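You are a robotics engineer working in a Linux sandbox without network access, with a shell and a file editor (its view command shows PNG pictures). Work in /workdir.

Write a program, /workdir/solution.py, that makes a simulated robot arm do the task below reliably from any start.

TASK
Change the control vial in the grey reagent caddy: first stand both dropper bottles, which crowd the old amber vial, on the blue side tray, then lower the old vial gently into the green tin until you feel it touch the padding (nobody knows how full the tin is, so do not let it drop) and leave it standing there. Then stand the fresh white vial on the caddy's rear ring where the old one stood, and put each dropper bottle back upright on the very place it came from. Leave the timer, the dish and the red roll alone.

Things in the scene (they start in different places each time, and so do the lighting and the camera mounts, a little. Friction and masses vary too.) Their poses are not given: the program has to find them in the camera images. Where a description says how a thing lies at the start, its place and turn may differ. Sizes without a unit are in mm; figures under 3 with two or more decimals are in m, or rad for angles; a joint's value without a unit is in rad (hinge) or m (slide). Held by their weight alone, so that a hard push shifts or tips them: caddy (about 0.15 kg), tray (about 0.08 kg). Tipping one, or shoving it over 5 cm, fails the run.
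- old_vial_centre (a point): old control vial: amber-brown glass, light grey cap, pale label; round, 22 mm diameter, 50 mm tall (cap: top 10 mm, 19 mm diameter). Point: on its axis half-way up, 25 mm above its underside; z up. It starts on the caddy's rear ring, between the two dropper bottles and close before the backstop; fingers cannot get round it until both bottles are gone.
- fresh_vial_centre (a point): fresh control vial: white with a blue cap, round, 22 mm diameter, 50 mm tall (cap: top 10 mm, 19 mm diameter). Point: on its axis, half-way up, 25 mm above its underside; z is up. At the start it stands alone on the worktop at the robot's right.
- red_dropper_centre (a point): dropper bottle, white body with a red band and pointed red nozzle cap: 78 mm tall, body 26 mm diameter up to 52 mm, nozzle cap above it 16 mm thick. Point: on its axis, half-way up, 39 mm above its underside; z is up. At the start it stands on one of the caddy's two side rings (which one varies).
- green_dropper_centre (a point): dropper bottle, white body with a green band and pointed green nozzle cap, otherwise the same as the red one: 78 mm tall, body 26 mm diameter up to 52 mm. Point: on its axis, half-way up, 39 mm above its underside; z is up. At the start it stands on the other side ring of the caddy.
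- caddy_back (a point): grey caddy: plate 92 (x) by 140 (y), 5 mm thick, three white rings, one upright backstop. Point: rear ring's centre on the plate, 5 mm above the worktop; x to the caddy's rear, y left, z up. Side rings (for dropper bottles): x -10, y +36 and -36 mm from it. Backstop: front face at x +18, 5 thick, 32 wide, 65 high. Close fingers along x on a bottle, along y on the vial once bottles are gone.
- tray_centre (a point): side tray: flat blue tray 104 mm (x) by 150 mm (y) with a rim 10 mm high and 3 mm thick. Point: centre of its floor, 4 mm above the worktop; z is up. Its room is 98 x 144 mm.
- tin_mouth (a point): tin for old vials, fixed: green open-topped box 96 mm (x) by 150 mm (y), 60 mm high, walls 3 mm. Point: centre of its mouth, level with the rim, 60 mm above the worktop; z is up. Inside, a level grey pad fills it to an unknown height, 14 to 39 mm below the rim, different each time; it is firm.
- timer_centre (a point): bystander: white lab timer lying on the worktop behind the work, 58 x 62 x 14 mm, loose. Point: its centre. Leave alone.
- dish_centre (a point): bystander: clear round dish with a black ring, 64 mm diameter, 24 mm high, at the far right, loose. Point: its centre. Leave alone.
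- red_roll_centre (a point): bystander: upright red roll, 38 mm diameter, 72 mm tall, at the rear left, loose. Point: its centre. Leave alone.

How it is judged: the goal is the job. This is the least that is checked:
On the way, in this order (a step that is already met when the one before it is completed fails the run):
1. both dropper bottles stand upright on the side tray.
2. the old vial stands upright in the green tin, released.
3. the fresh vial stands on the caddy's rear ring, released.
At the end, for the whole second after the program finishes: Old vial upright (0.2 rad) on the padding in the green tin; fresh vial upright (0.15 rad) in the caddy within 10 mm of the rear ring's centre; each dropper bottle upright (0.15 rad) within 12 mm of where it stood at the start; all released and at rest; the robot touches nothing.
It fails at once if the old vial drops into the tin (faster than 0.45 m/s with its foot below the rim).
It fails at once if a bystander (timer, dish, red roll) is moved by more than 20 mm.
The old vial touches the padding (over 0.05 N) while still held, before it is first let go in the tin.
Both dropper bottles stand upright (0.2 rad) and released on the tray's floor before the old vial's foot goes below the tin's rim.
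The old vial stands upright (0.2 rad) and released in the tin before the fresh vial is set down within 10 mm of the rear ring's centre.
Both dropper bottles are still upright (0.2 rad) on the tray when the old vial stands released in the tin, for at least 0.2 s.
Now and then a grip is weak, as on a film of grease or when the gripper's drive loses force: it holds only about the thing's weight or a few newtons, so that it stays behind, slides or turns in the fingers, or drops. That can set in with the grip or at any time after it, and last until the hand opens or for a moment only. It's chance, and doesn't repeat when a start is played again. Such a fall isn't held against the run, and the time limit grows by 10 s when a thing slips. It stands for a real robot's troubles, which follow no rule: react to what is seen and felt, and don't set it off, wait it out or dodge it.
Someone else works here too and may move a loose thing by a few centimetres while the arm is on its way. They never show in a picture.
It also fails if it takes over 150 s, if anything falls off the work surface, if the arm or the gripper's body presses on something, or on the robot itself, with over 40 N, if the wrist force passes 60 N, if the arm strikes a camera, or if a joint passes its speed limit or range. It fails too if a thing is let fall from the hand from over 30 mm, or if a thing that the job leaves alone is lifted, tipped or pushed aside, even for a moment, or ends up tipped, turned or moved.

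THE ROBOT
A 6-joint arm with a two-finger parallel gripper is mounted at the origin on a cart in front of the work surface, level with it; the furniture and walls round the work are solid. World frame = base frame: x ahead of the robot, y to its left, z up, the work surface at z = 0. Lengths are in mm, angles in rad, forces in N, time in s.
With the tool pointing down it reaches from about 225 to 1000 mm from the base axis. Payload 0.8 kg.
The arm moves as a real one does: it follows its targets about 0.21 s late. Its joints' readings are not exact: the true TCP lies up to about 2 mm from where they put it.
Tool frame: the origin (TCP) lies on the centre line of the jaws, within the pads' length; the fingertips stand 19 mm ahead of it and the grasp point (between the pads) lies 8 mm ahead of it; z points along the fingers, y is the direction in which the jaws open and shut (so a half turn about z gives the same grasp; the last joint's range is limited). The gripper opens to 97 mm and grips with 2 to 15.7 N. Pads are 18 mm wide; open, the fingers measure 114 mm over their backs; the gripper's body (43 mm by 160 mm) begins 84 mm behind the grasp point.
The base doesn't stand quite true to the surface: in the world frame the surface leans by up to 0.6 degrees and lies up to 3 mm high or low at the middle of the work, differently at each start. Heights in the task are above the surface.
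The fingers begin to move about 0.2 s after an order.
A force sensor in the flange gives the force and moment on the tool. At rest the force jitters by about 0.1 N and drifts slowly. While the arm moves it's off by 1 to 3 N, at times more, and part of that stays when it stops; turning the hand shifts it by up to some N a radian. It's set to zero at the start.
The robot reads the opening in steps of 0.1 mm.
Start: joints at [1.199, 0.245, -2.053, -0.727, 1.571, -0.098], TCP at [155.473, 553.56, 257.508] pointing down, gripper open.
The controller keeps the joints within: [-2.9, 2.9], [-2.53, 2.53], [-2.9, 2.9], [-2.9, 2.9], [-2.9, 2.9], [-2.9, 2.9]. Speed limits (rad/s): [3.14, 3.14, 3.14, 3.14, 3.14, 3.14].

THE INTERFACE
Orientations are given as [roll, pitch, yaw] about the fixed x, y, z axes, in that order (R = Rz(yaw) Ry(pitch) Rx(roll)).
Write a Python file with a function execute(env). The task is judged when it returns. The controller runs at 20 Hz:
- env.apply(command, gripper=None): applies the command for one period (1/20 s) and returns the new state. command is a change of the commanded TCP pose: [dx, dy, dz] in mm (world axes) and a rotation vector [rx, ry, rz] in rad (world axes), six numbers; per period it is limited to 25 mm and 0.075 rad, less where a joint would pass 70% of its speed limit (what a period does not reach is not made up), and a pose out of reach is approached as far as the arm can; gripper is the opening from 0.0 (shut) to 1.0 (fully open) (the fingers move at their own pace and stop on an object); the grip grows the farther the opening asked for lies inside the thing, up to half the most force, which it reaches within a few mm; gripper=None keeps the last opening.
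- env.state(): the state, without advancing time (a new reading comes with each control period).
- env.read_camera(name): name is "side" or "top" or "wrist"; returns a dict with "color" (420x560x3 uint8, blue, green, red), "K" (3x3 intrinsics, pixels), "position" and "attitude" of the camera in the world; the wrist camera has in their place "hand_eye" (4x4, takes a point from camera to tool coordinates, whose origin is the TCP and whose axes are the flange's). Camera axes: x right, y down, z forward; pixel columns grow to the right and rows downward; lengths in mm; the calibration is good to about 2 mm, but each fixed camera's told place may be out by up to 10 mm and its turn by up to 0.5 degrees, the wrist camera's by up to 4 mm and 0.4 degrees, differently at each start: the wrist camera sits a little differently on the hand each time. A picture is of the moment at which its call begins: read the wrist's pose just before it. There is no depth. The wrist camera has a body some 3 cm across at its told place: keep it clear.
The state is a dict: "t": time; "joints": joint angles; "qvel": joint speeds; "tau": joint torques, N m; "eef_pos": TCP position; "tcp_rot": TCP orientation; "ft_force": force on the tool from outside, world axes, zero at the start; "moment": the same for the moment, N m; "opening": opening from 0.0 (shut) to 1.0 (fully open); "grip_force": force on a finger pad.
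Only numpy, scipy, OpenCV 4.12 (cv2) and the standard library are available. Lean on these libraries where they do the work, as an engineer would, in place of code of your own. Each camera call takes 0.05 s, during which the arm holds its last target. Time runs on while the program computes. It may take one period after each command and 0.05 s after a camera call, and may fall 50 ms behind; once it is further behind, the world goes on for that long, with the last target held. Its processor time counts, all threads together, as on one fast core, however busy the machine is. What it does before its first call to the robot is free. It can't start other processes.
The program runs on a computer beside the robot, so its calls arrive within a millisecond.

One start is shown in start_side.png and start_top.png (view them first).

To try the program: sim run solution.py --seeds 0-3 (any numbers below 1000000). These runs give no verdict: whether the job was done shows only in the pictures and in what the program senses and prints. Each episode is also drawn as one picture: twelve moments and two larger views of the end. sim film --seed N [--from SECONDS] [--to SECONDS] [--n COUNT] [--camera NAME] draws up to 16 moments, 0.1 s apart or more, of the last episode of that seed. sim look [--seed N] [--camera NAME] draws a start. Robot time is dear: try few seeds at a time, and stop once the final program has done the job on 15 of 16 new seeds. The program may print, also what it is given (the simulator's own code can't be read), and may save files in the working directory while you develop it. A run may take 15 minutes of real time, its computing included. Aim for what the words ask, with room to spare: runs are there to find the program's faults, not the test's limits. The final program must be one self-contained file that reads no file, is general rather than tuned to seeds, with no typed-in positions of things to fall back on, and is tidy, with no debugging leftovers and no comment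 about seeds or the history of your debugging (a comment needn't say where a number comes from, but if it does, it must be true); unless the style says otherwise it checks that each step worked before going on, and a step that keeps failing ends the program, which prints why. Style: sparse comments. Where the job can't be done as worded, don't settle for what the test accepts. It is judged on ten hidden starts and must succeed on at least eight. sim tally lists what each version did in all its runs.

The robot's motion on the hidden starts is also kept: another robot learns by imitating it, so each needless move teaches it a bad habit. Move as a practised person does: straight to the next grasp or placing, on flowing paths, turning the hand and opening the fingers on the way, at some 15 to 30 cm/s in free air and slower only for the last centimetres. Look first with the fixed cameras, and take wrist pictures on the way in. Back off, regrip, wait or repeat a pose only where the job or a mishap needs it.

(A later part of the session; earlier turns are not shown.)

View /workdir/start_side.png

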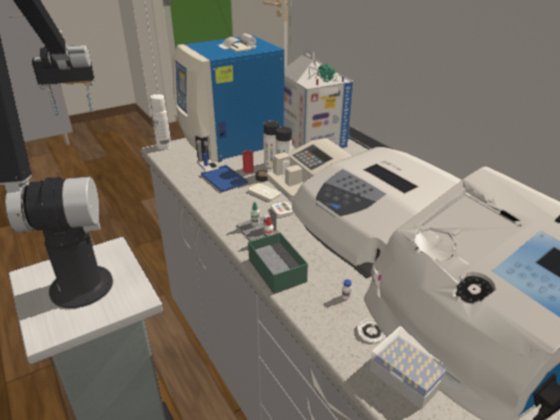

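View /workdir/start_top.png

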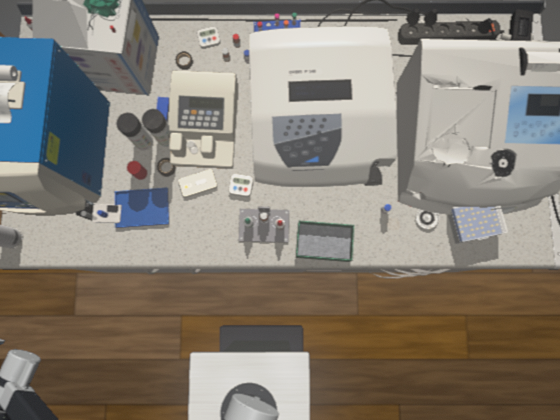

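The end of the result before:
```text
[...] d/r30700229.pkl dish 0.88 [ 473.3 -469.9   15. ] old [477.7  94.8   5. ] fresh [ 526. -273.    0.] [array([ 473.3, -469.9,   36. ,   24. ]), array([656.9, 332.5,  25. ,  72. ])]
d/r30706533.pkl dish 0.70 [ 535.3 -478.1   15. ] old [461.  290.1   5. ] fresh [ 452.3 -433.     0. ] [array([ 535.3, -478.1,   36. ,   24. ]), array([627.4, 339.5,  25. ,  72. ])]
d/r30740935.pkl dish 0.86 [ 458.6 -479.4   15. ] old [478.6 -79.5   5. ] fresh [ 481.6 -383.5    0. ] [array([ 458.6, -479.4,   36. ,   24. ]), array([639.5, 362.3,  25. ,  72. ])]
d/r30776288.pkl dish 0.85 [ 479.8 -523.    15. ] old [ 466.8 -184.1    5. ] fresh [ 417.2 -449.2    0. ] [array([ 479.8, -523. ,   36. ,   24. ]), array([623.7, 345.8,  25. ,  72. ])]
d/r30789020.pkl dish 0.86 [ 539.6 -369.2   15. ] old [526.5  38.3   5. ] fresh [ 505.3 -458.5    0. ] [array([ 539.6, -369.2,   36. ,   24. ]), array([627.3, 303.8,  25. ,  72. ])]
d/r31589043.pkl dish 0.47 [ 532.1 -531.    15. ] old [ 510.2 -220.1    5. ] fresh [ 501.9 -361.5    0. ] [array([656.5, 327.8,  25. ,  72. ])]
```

```bash
cd /workdir && sim run solution.py --seeds 108,109,112,113 2>&1 | tee g1.log
```

```text
seed 108: ran (44.83 s, 0.08 s of it while the program computed)
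  peaks (forces smoothed over 0.04 s; joint_speed as a share of its limit): {'wrist_N': 12.43, 'joint_speed': 0.38}; upsets: ['tray was moved 27 mm at 2.6 s']
  printed:
      8.5 s: the red bottle stands at the tray
     14.7 s: the green bottle stands at the tray
     23.4 s: the old vial stands at the tin
     30.6 s: the fresh vial stands at the caddy
     36.6 s: the green bottle stands at the caddy
     42.7 s: the red bottle stands at the caddy
seed 109: ran (53.63 s, 0.08 s of it while the program computed)
  peaks (forces smoothed over 0.04 s; joint_speed as a share of its limit): {'wrist_N': 11.1, 'joint_speed': 0.32}
  printed:
     10.5 s: the red bottle stands at the tray
     19.8 s: the green bottle stands at the tray
     27.1 s: the old vial stands at the tin
     33.3 s: the fresh vial stands at the caddy
     42.2 s: the green bottle stands at the caddy
     51.5 s: the red bottle stands at the caddy
seed 112: ran (46.41 s, 0.11 s of it while the program computed)
  peaks (forces smoothed over 0.04 s; joint_speed as a share of its limit): {'wrist_N': 11.75, 'joint_speed': 0.47}
  printed:
      7.9 s: the red bottle stands at the tray
     14.5 s: the green bottle stands at the tray
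     23.1 s: the old vial stands at the tin
     27.0 s: the grip on the fresh vial is weak
     32.1 s: the fresh vial stands at the caddy
     38.4 s: the green bottle stands at the caddy
     44.3 s: the red bottle stands at the caddy
seed 113: ran (41.63 s, 0.07 s of it while the program computed)
  peaks (forces smoothed over 0.04 s; joint_speed as a share of its limit): {'wrist_N': 12.2, 'joint_speed': 0.56}
  printed:
      7.2 s: the green bottle stands at the tray
     13.0 s: the red bottle stands at the tray
     20.0 s: the old vial stands at the tin
     27.2 s: the fresh vial stands at the caddy
     32.9 s: the red bottle stands at the caddy
     39.6 s: the green bottle stands at the caddy
seed 108 drawn, picture: /workdir/pics/film_67_108.png
seed 109 drawn, picture: /workdir/pics/film_67_109.png
seed 112 drawn, picture: /workdir/pics/film_67_112.png
seed 113 drawn, picture: /workdir/pics/film_67_113.png
4 run
```

```bash
cd /workdir && md5sum solution.py && sim run solution.py --seeds 114-117 2>&1 | tee g2.log | grep -v "stands at" ; sim run solution.py --seeds 118-121 2>&1 | tee g3.log | grep -v "stands at"; grep -c "stands at" g2.log g3.log
```

```text
197b9f6cfdb5b98cf075d2b6575ff86b  solution.py
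seed 114: ran (49.28 s, 0.07 s of it while the program computed)
  peaks (forces smoothed over 0.04 s; joint_speed as a share of its limit): {'wrist_N': 12.55, 'joint_speed': 0.45}
  printed:
     19.1 s: the grip on the old vial is weak
seed 115: ran (44.54 s, 0.09 s of it while the program computed)
  peaks (forces smoothed over 0.04 s; joint_speed as a share of its limit): {'wrist_N': 13.54, 'joint_speed': 0.36}
  printed:
seed 116: ran (44.39 s, 0.09 s of it while the program computed)
  peaks (forces smoothed over 0.04 s; joint_speed as a share of its limit): {'wrist_N': 12.88, 'joint_speed': 0.45}
  printed:
seed 117: ran (44.06 s, 0.11 s of it while the program computed)
  peaks (forces smoothed over 0.04 s; joint_speed as a share of its limit): {'wrist_N': 13.26, 'joint_speed': 0.41}; upsets: ['tray was moved 29 mm at 3.2 s']
  printed:
seed 114 drawn, picture: /workdir/pics/film_71_114.png
seed 115 drawn, picture: /workdir/pics/film_71_115.png
seed 116 drawn, picture: /workdir/pics/film_71_116.png
seed 117 drawn, picture: /workdir/pics/film_71_117.png
4 run
seed 118: ran (42.58 s, 0.08 s of it while the program computed)
  peaks (forces smoothed over 0.04 s; joint_speed as a share of its limit): {'wrist_N': 13.95, 'joint_speed': 0.49}; upsets: ['tray was moved 15 mm at 4.9 s']
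  printed:
seed 119: ran (46.63 s, 0.07 s of it while the program computed)
  peaks (forces smoothed over 0.04 s; joint_speed as a share of its limit): {'wrist_N': 11.41, 'joint_speed': 0.46}; upsets: ['tray was moved 27 mm at 5.5 s']
  printed:
seed 120: ran (43.51 s, 0.06 s of it while the program computed)
  peaks (forces smoothed over 0.04 s; joint_speed as a share of its limit): {'wrist_N': 12.99, 'joint_speed': 0.48}
  printed:
seed 121: ran (42.29 s, 0.09 s of it while the program computed)
  peaks (forces smoothed over 0.04 s; joint_speed as a share of its limit): {'wrist_N': 16.41, 'joint_speed': 0.52}; upsets: ['tray was moved 15 mm at 5.2 s']
  printed:
seed 118 drawn, picture: /workdir/pics/film_75_118.png
seed 119 drawn, picture: /workdir/pics/film_75_119.png
seed 120 drawn, picture: /workdir/pics/film_75_120.png
seed 121 drawn, picture: /workdir/pics/film_75_121.png
4 run
g2.log:24
g3.log:24
```

```bash
cd /workdir && sim run solution.py --seeds 122-124 2>&1 | tee g4.log | grep -v "stands at" ; sim run solution.py --seeds 125-127 2>&1 | tee g5.log | grep -v "stands at"; grep -c "stands at" g4.log g5.log; sim tally | tail -4
```

```text
seed 122: ran (48.61 s, 0.11 s of it while the program computed)
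  peaks (forces smoothed over 0.04 s; joint_speed as a share of its limit): {'wrist_N': 11.99, 'joint_speed': 0.31}; upsets: ['tray was moved 25 mm at 6.5 s']
  printed:
seed 123: ran (44.17 s, 0.07 s of it while the program computed)
  peaks (forces smoothed over 0.04 s; joint_speed as a share of its limit): {'wrist_N': 13.27, 'joint_speed': 0.33}; upsets: ['tray was moved 18 mm at 2.8 s']
  printed:
seed 124: ran (47.33 s, 0.08 s of it while the program computed)
  peaks (forces smoothed over 0.04 s; joint_speed as a share of its limit): {'wrist_N': 11.29, 'joint_speed': 0.39}
  printed:
seed 122 drawn, picture: /workdir/pics/film_78_122.png
seed 123 drawn, picture: /workdir/pics/film_78_123.png
seed 124 drawn, picture: /workdir/pics/film_78_124.png
3 run
seed 125: ran (51.87 s, 0.12 s of it while the program computed)
  peaks (forces smoothed over 0.04 s; joint_speed as a share of its limit): {'wrist_N': 11.87, 'joint_speed': 0.38}; upsets: ['tray was moved 32 mm at 5.3 s']
  printed:
     28.1 s: the grip on the fresh vial is weak
seed 126: ran (43.82 s, 0.12 s of it while the program computed)
  peaks (forces smoothed over 0.04 s; joint_speed as a share of its limit): {'wrist_N': 12.91, 'joint_speed': 0.29}; upsets: ['tray was moved 18 mm at 1.9 s']
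  printed:
seed 127: ran (49.65 s, 0.15 s of it while the program computed)
  peaks (forces smoothed over 0.04 s; joint_speed as a share of its limit): {'wrist_N': 13.4, 'joint_speed': 0.27}
  printed:
seed 125 drawn, picture: /workdir/pics/film_81_125.png
seed 126 drawn, picture: /workdir/pics/film_81_126.png
seed 127 drawn, picture: /workdir/pics/film_81_127.png
3 run
g4.log:18
g5.log:18
version 10, dev.py: 7 runs, on seeds 17-23; peak wrist force 14 N, highest fall 0 mm, largest shift of a thing to be left alone 2 mm
version 11, solution.py: 12 runs, on seeds 100-111; peak wrist force 60 N, highest fall 2 mm, largest shift of a thing to be left alone 631 mm
version 12, dev.py: 2 runs, on seeds 108-109; peak wrist force 63 N, highest fall 2 mm, largest shift of a thing to be left alone 631 mm
version 13, solution.py as it stands: 18 runs, on seeds 108-109,112-127; peak wrist force 16 N, highest fall 0 mm, largest shift of a thing to be left alone 3 mm
```

```bash
cd /workdir && python3 - <<'E'
import cv2,glob,numpy as np
W=[];T=[]
for s in range(112,128):
    f=sorted(glob.glob(f'pics/film_*_{s}.png'))[-1];im=cv2.imread(f)
    w=im[675+40:675+380,80:520].copy();t=cv2.resize(im[675+170:675+320,640:1140],None,fx=1.8,fy=1.8,interpolation=cv2.INTER_CUBIC)
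    for a in (w,t): cv2.putText(a,str(s),(5,25),0,.8,(0,0,255),2)
    W.append(w);T.append(t)
cv2.imwrite('pics/endw.png',np.vstack([np.hstack(W[i:i+4]) for i in range(0,16,4)]))
cv2.imwrite('pics/endt.png',np.vstack([np.hstack(T[i:i+2]) for i in range(0,16,2)]))
E
md5sum solution.py; grep -n "#" solution.py | grep -v -- "-----"; grep -nE "open\(|pickle|seed|debug" solution.py; awk 'length>120' solution.py
```

View /workdir/pics/endw.png

View /workdir/pics/endt.png

```text
197b9f6cfdb5b98cf075d2b6575ff86b  solution.py
23:# The open strip of the bench, in front of its machines.
26:# Round things from the foot up: (height, radius, paint of the part above).
35:# Colours: hue and its tolerance in degrees, then the saturations that count not at all and in full.
83:    mark: float                  # height of its most telling part
84:    grip: float                  # fingertips' height above its foot
88:    floor: float = 0.0           # height above the worktop of what it rests on
117:    floor: tuple                 # lowest and highest that its floor may be
130:# The caddy's frame is centred on its plate.
293:            # A wall that faces the camera is outlined by its foot, any other by its rim.
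401:            # Smear shifts a picture along the motion, which cancels only at equal velocities.
413:DRAG = 1.7          # the arm runs this far outward coming down and as far inward going up
528:# Room taken by the bench's fixed machines: lowest and highest corner.
538:# Points on the gripper's body, the wrist camera and the wrist, in the tool frame.
596:        # What has been found is masked, so that it cannot be taken for something else.
605:        # From above the old vial shows little but its pale cap; the wrist camera has to confirm it.
612:        # The dish is known by its black ring.
642:            # The tin is fixed, so the difference is the top camera's error.
721:        # The vessel's axis passes through the pads 7 mm behind the fingertips.
768:    pivot: np.ndarray            # point of its axis between the pads
769:    below: float                 # length from there to its foot
770:    lean: float                  # turn about the jaws' axis
771:    origin: np.ndarray           # pose in which it was taken
772:    slide: float = 0.0           # how far it has moved out of the fingers
816:    following: Vessel            # what is to be picked up next
1013:        # Where the hand is free to turn, half the turn for the next move is made on this one.
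1042:        # The arm stops a little short of its target; without this it would press the vessel down.
1244:        # The bottle with more room goes first, to the far end of the tray, and comes back last.
```

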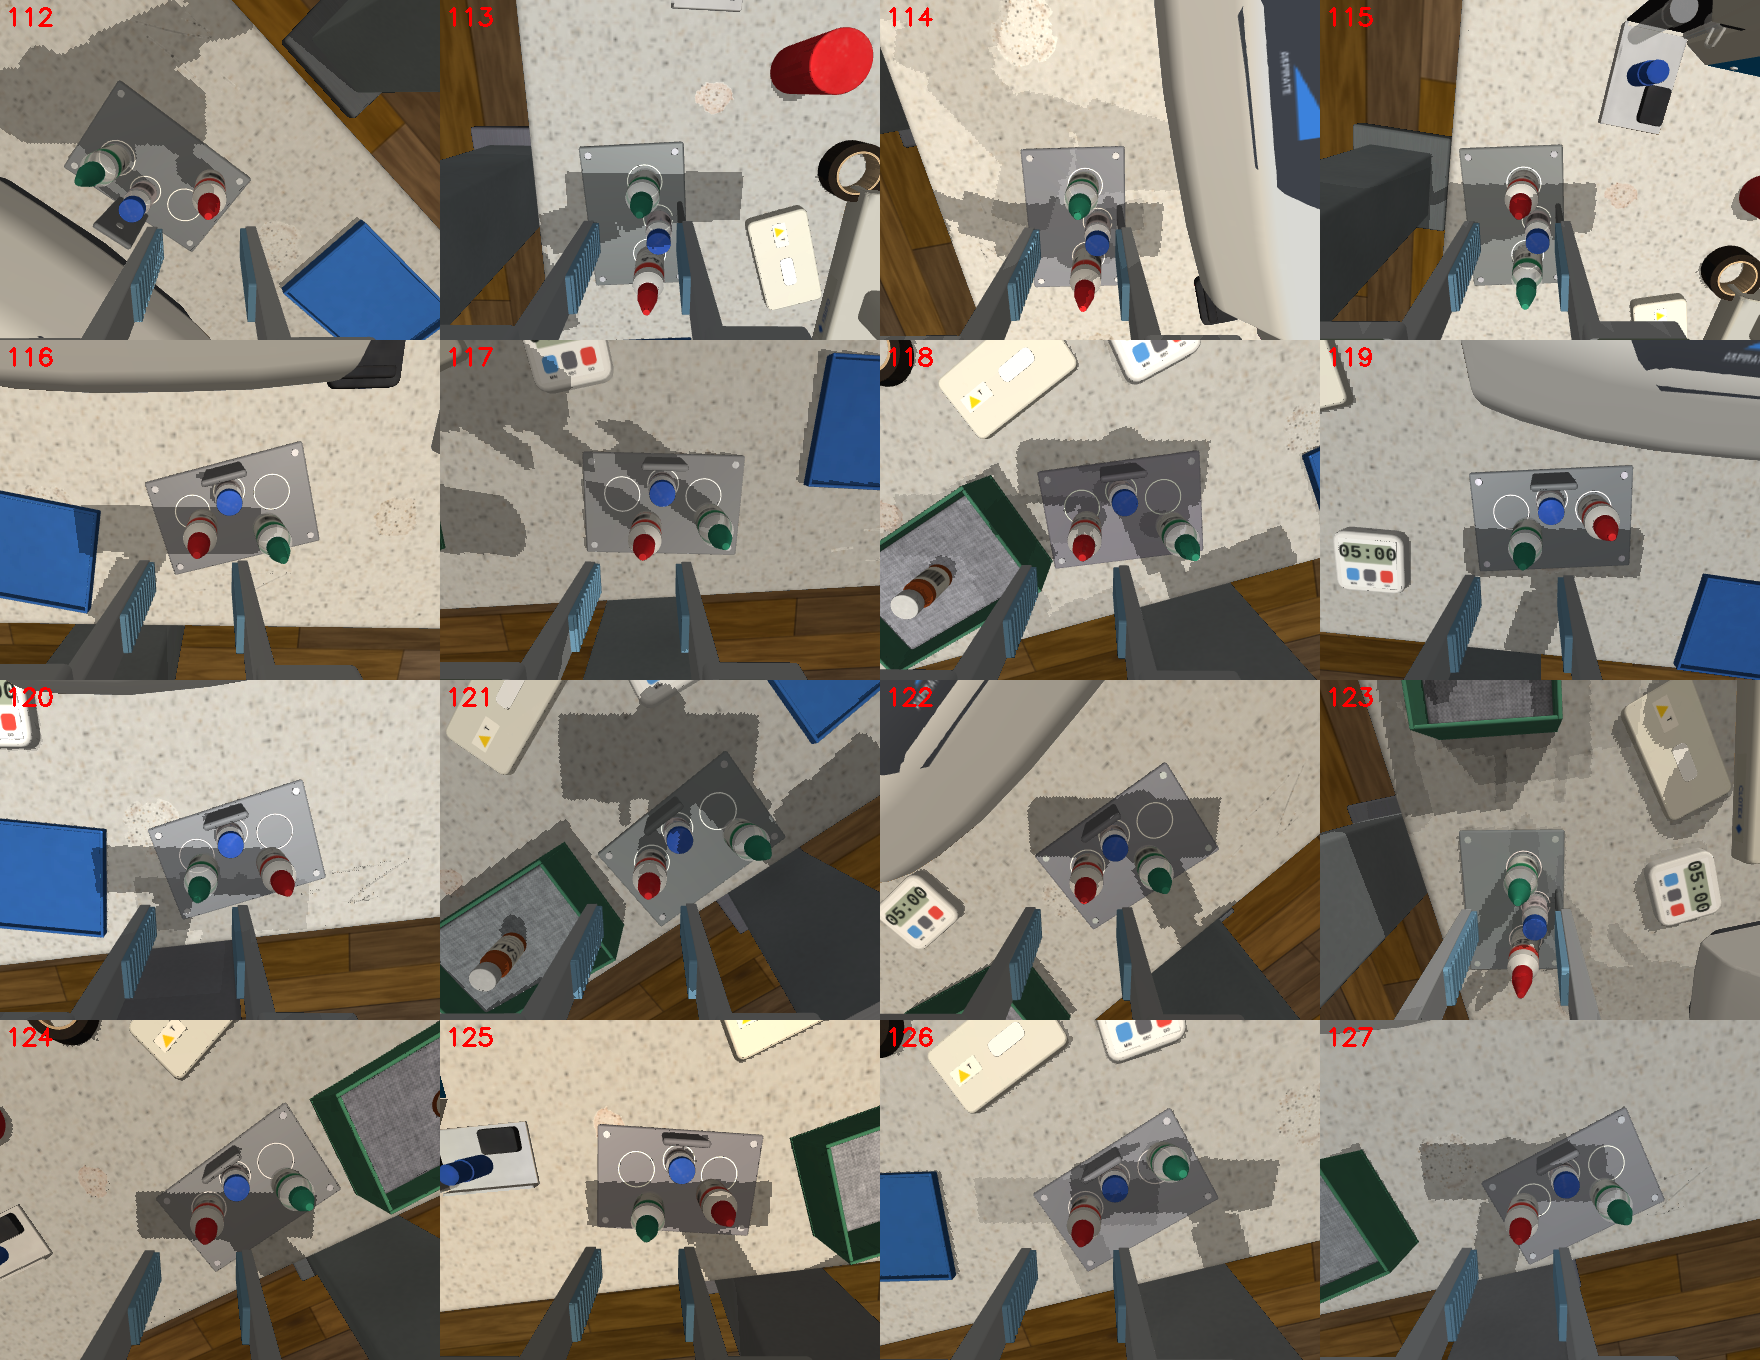

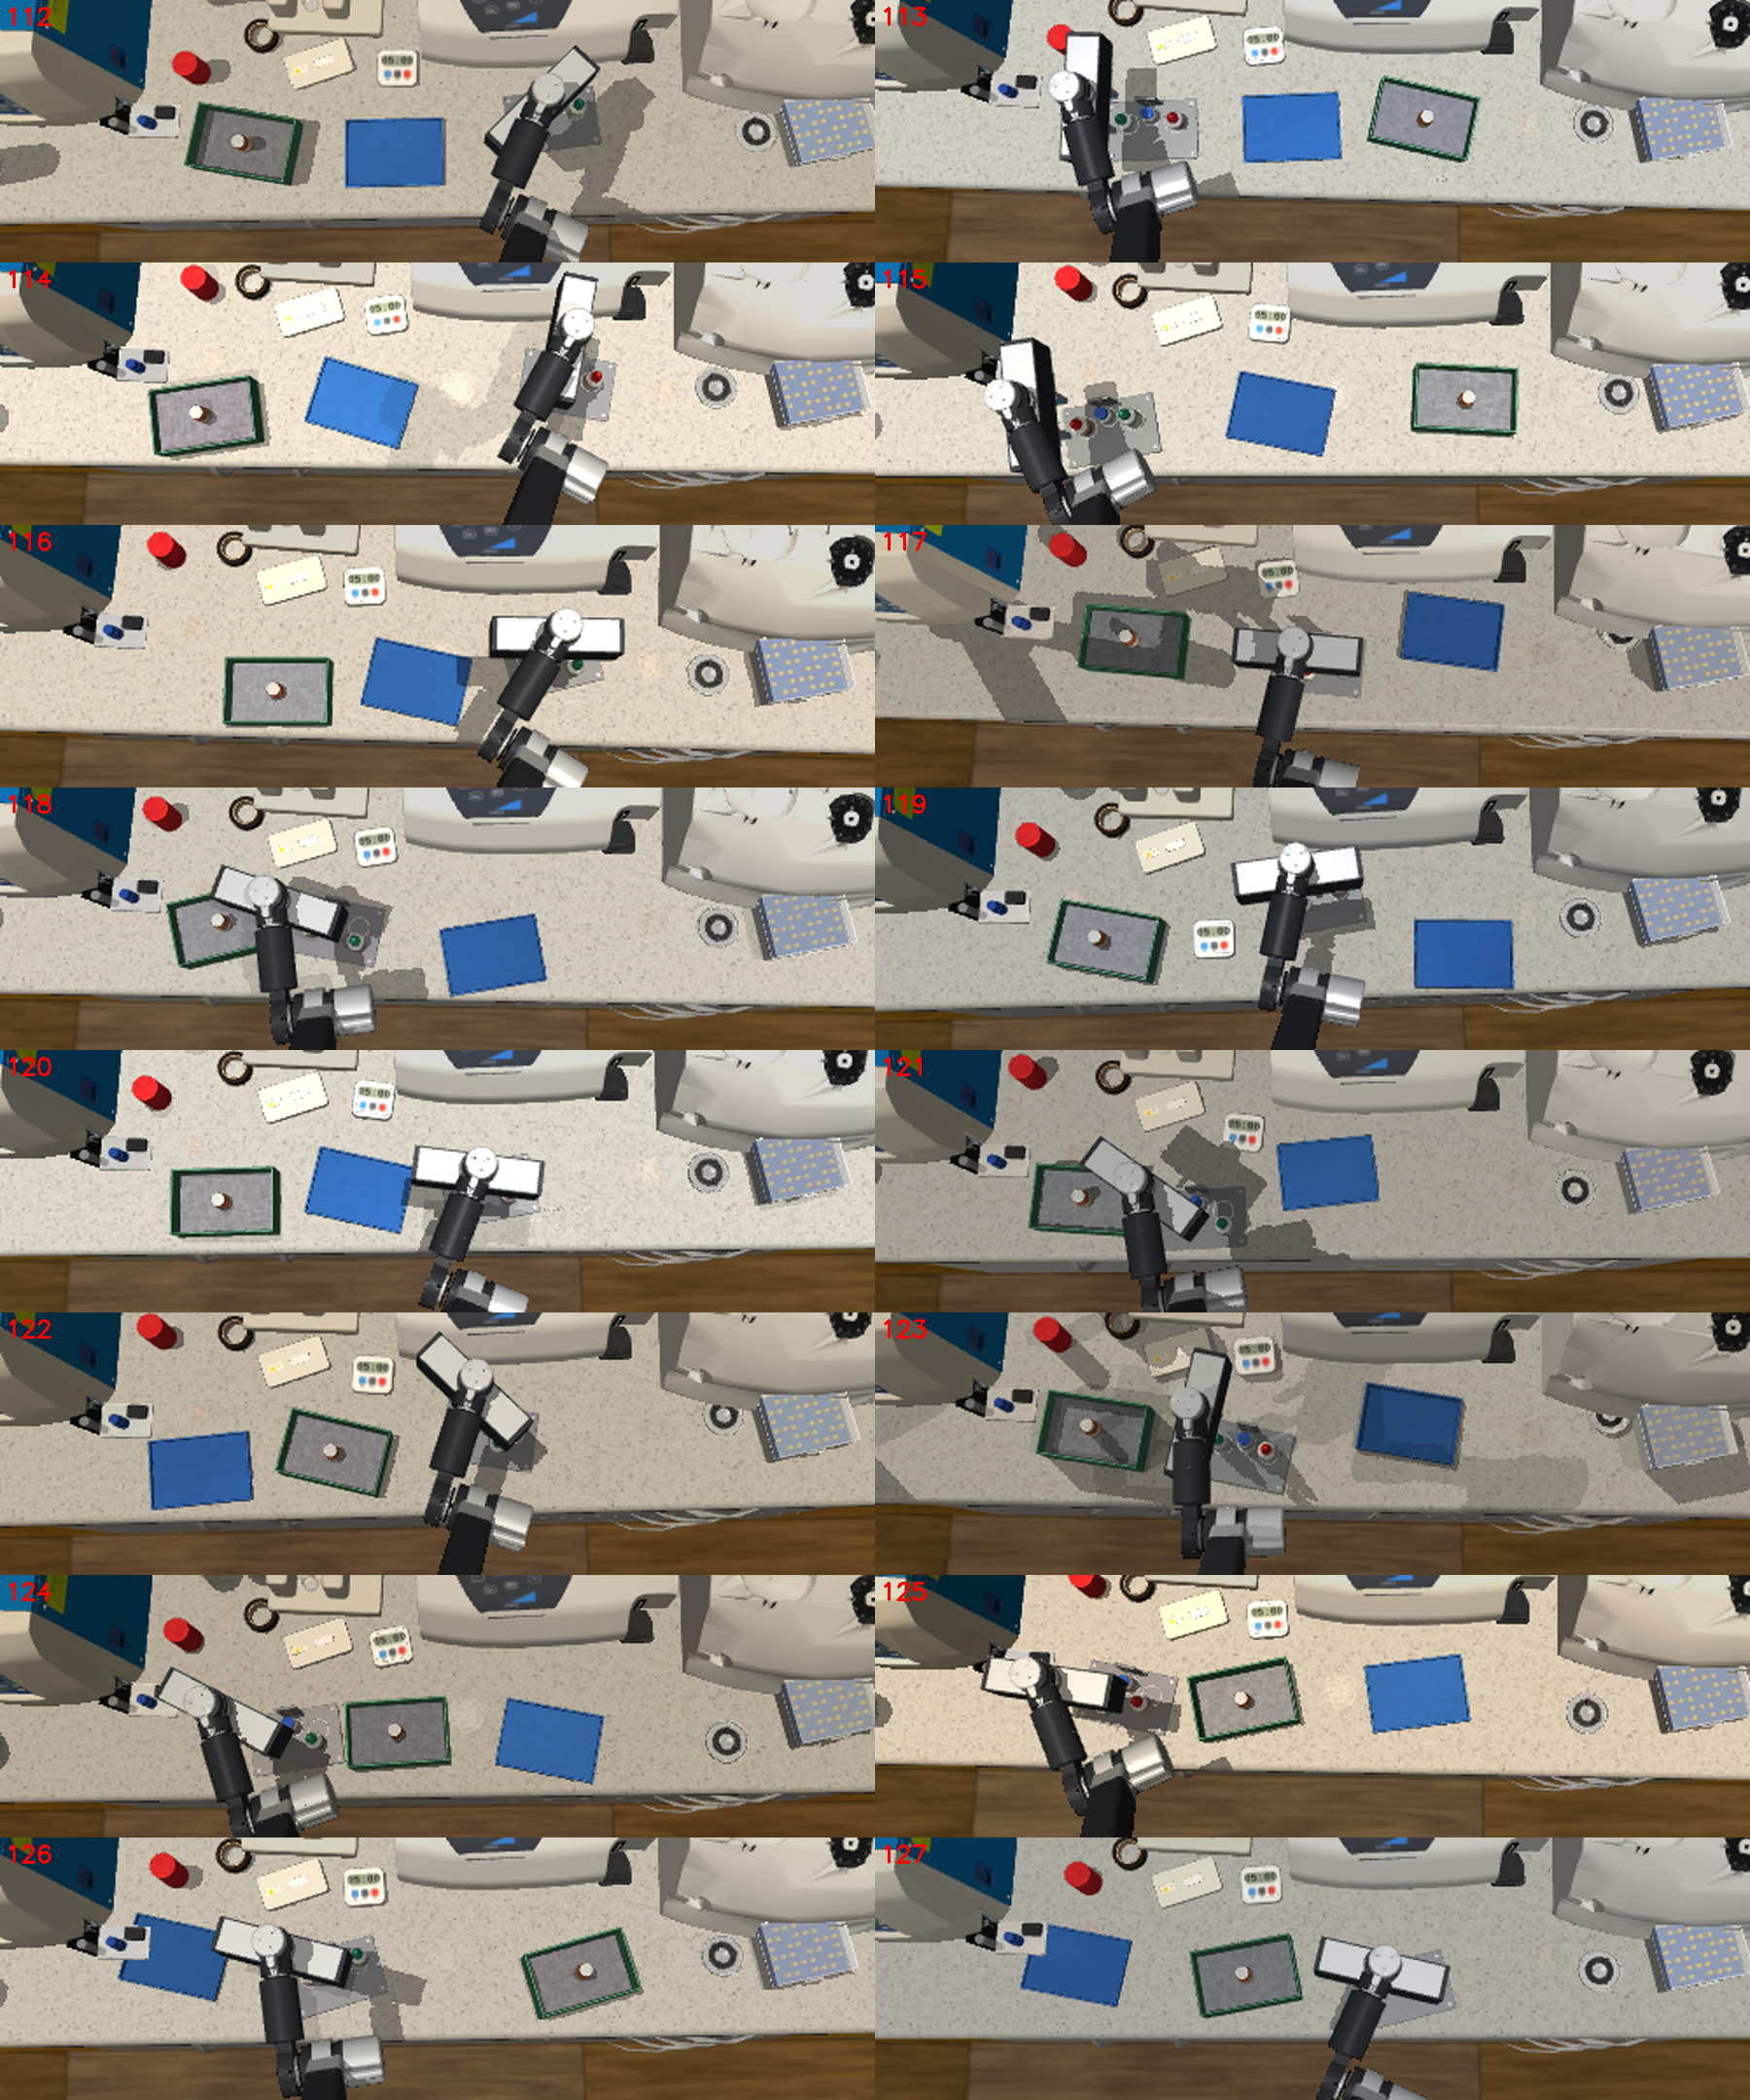

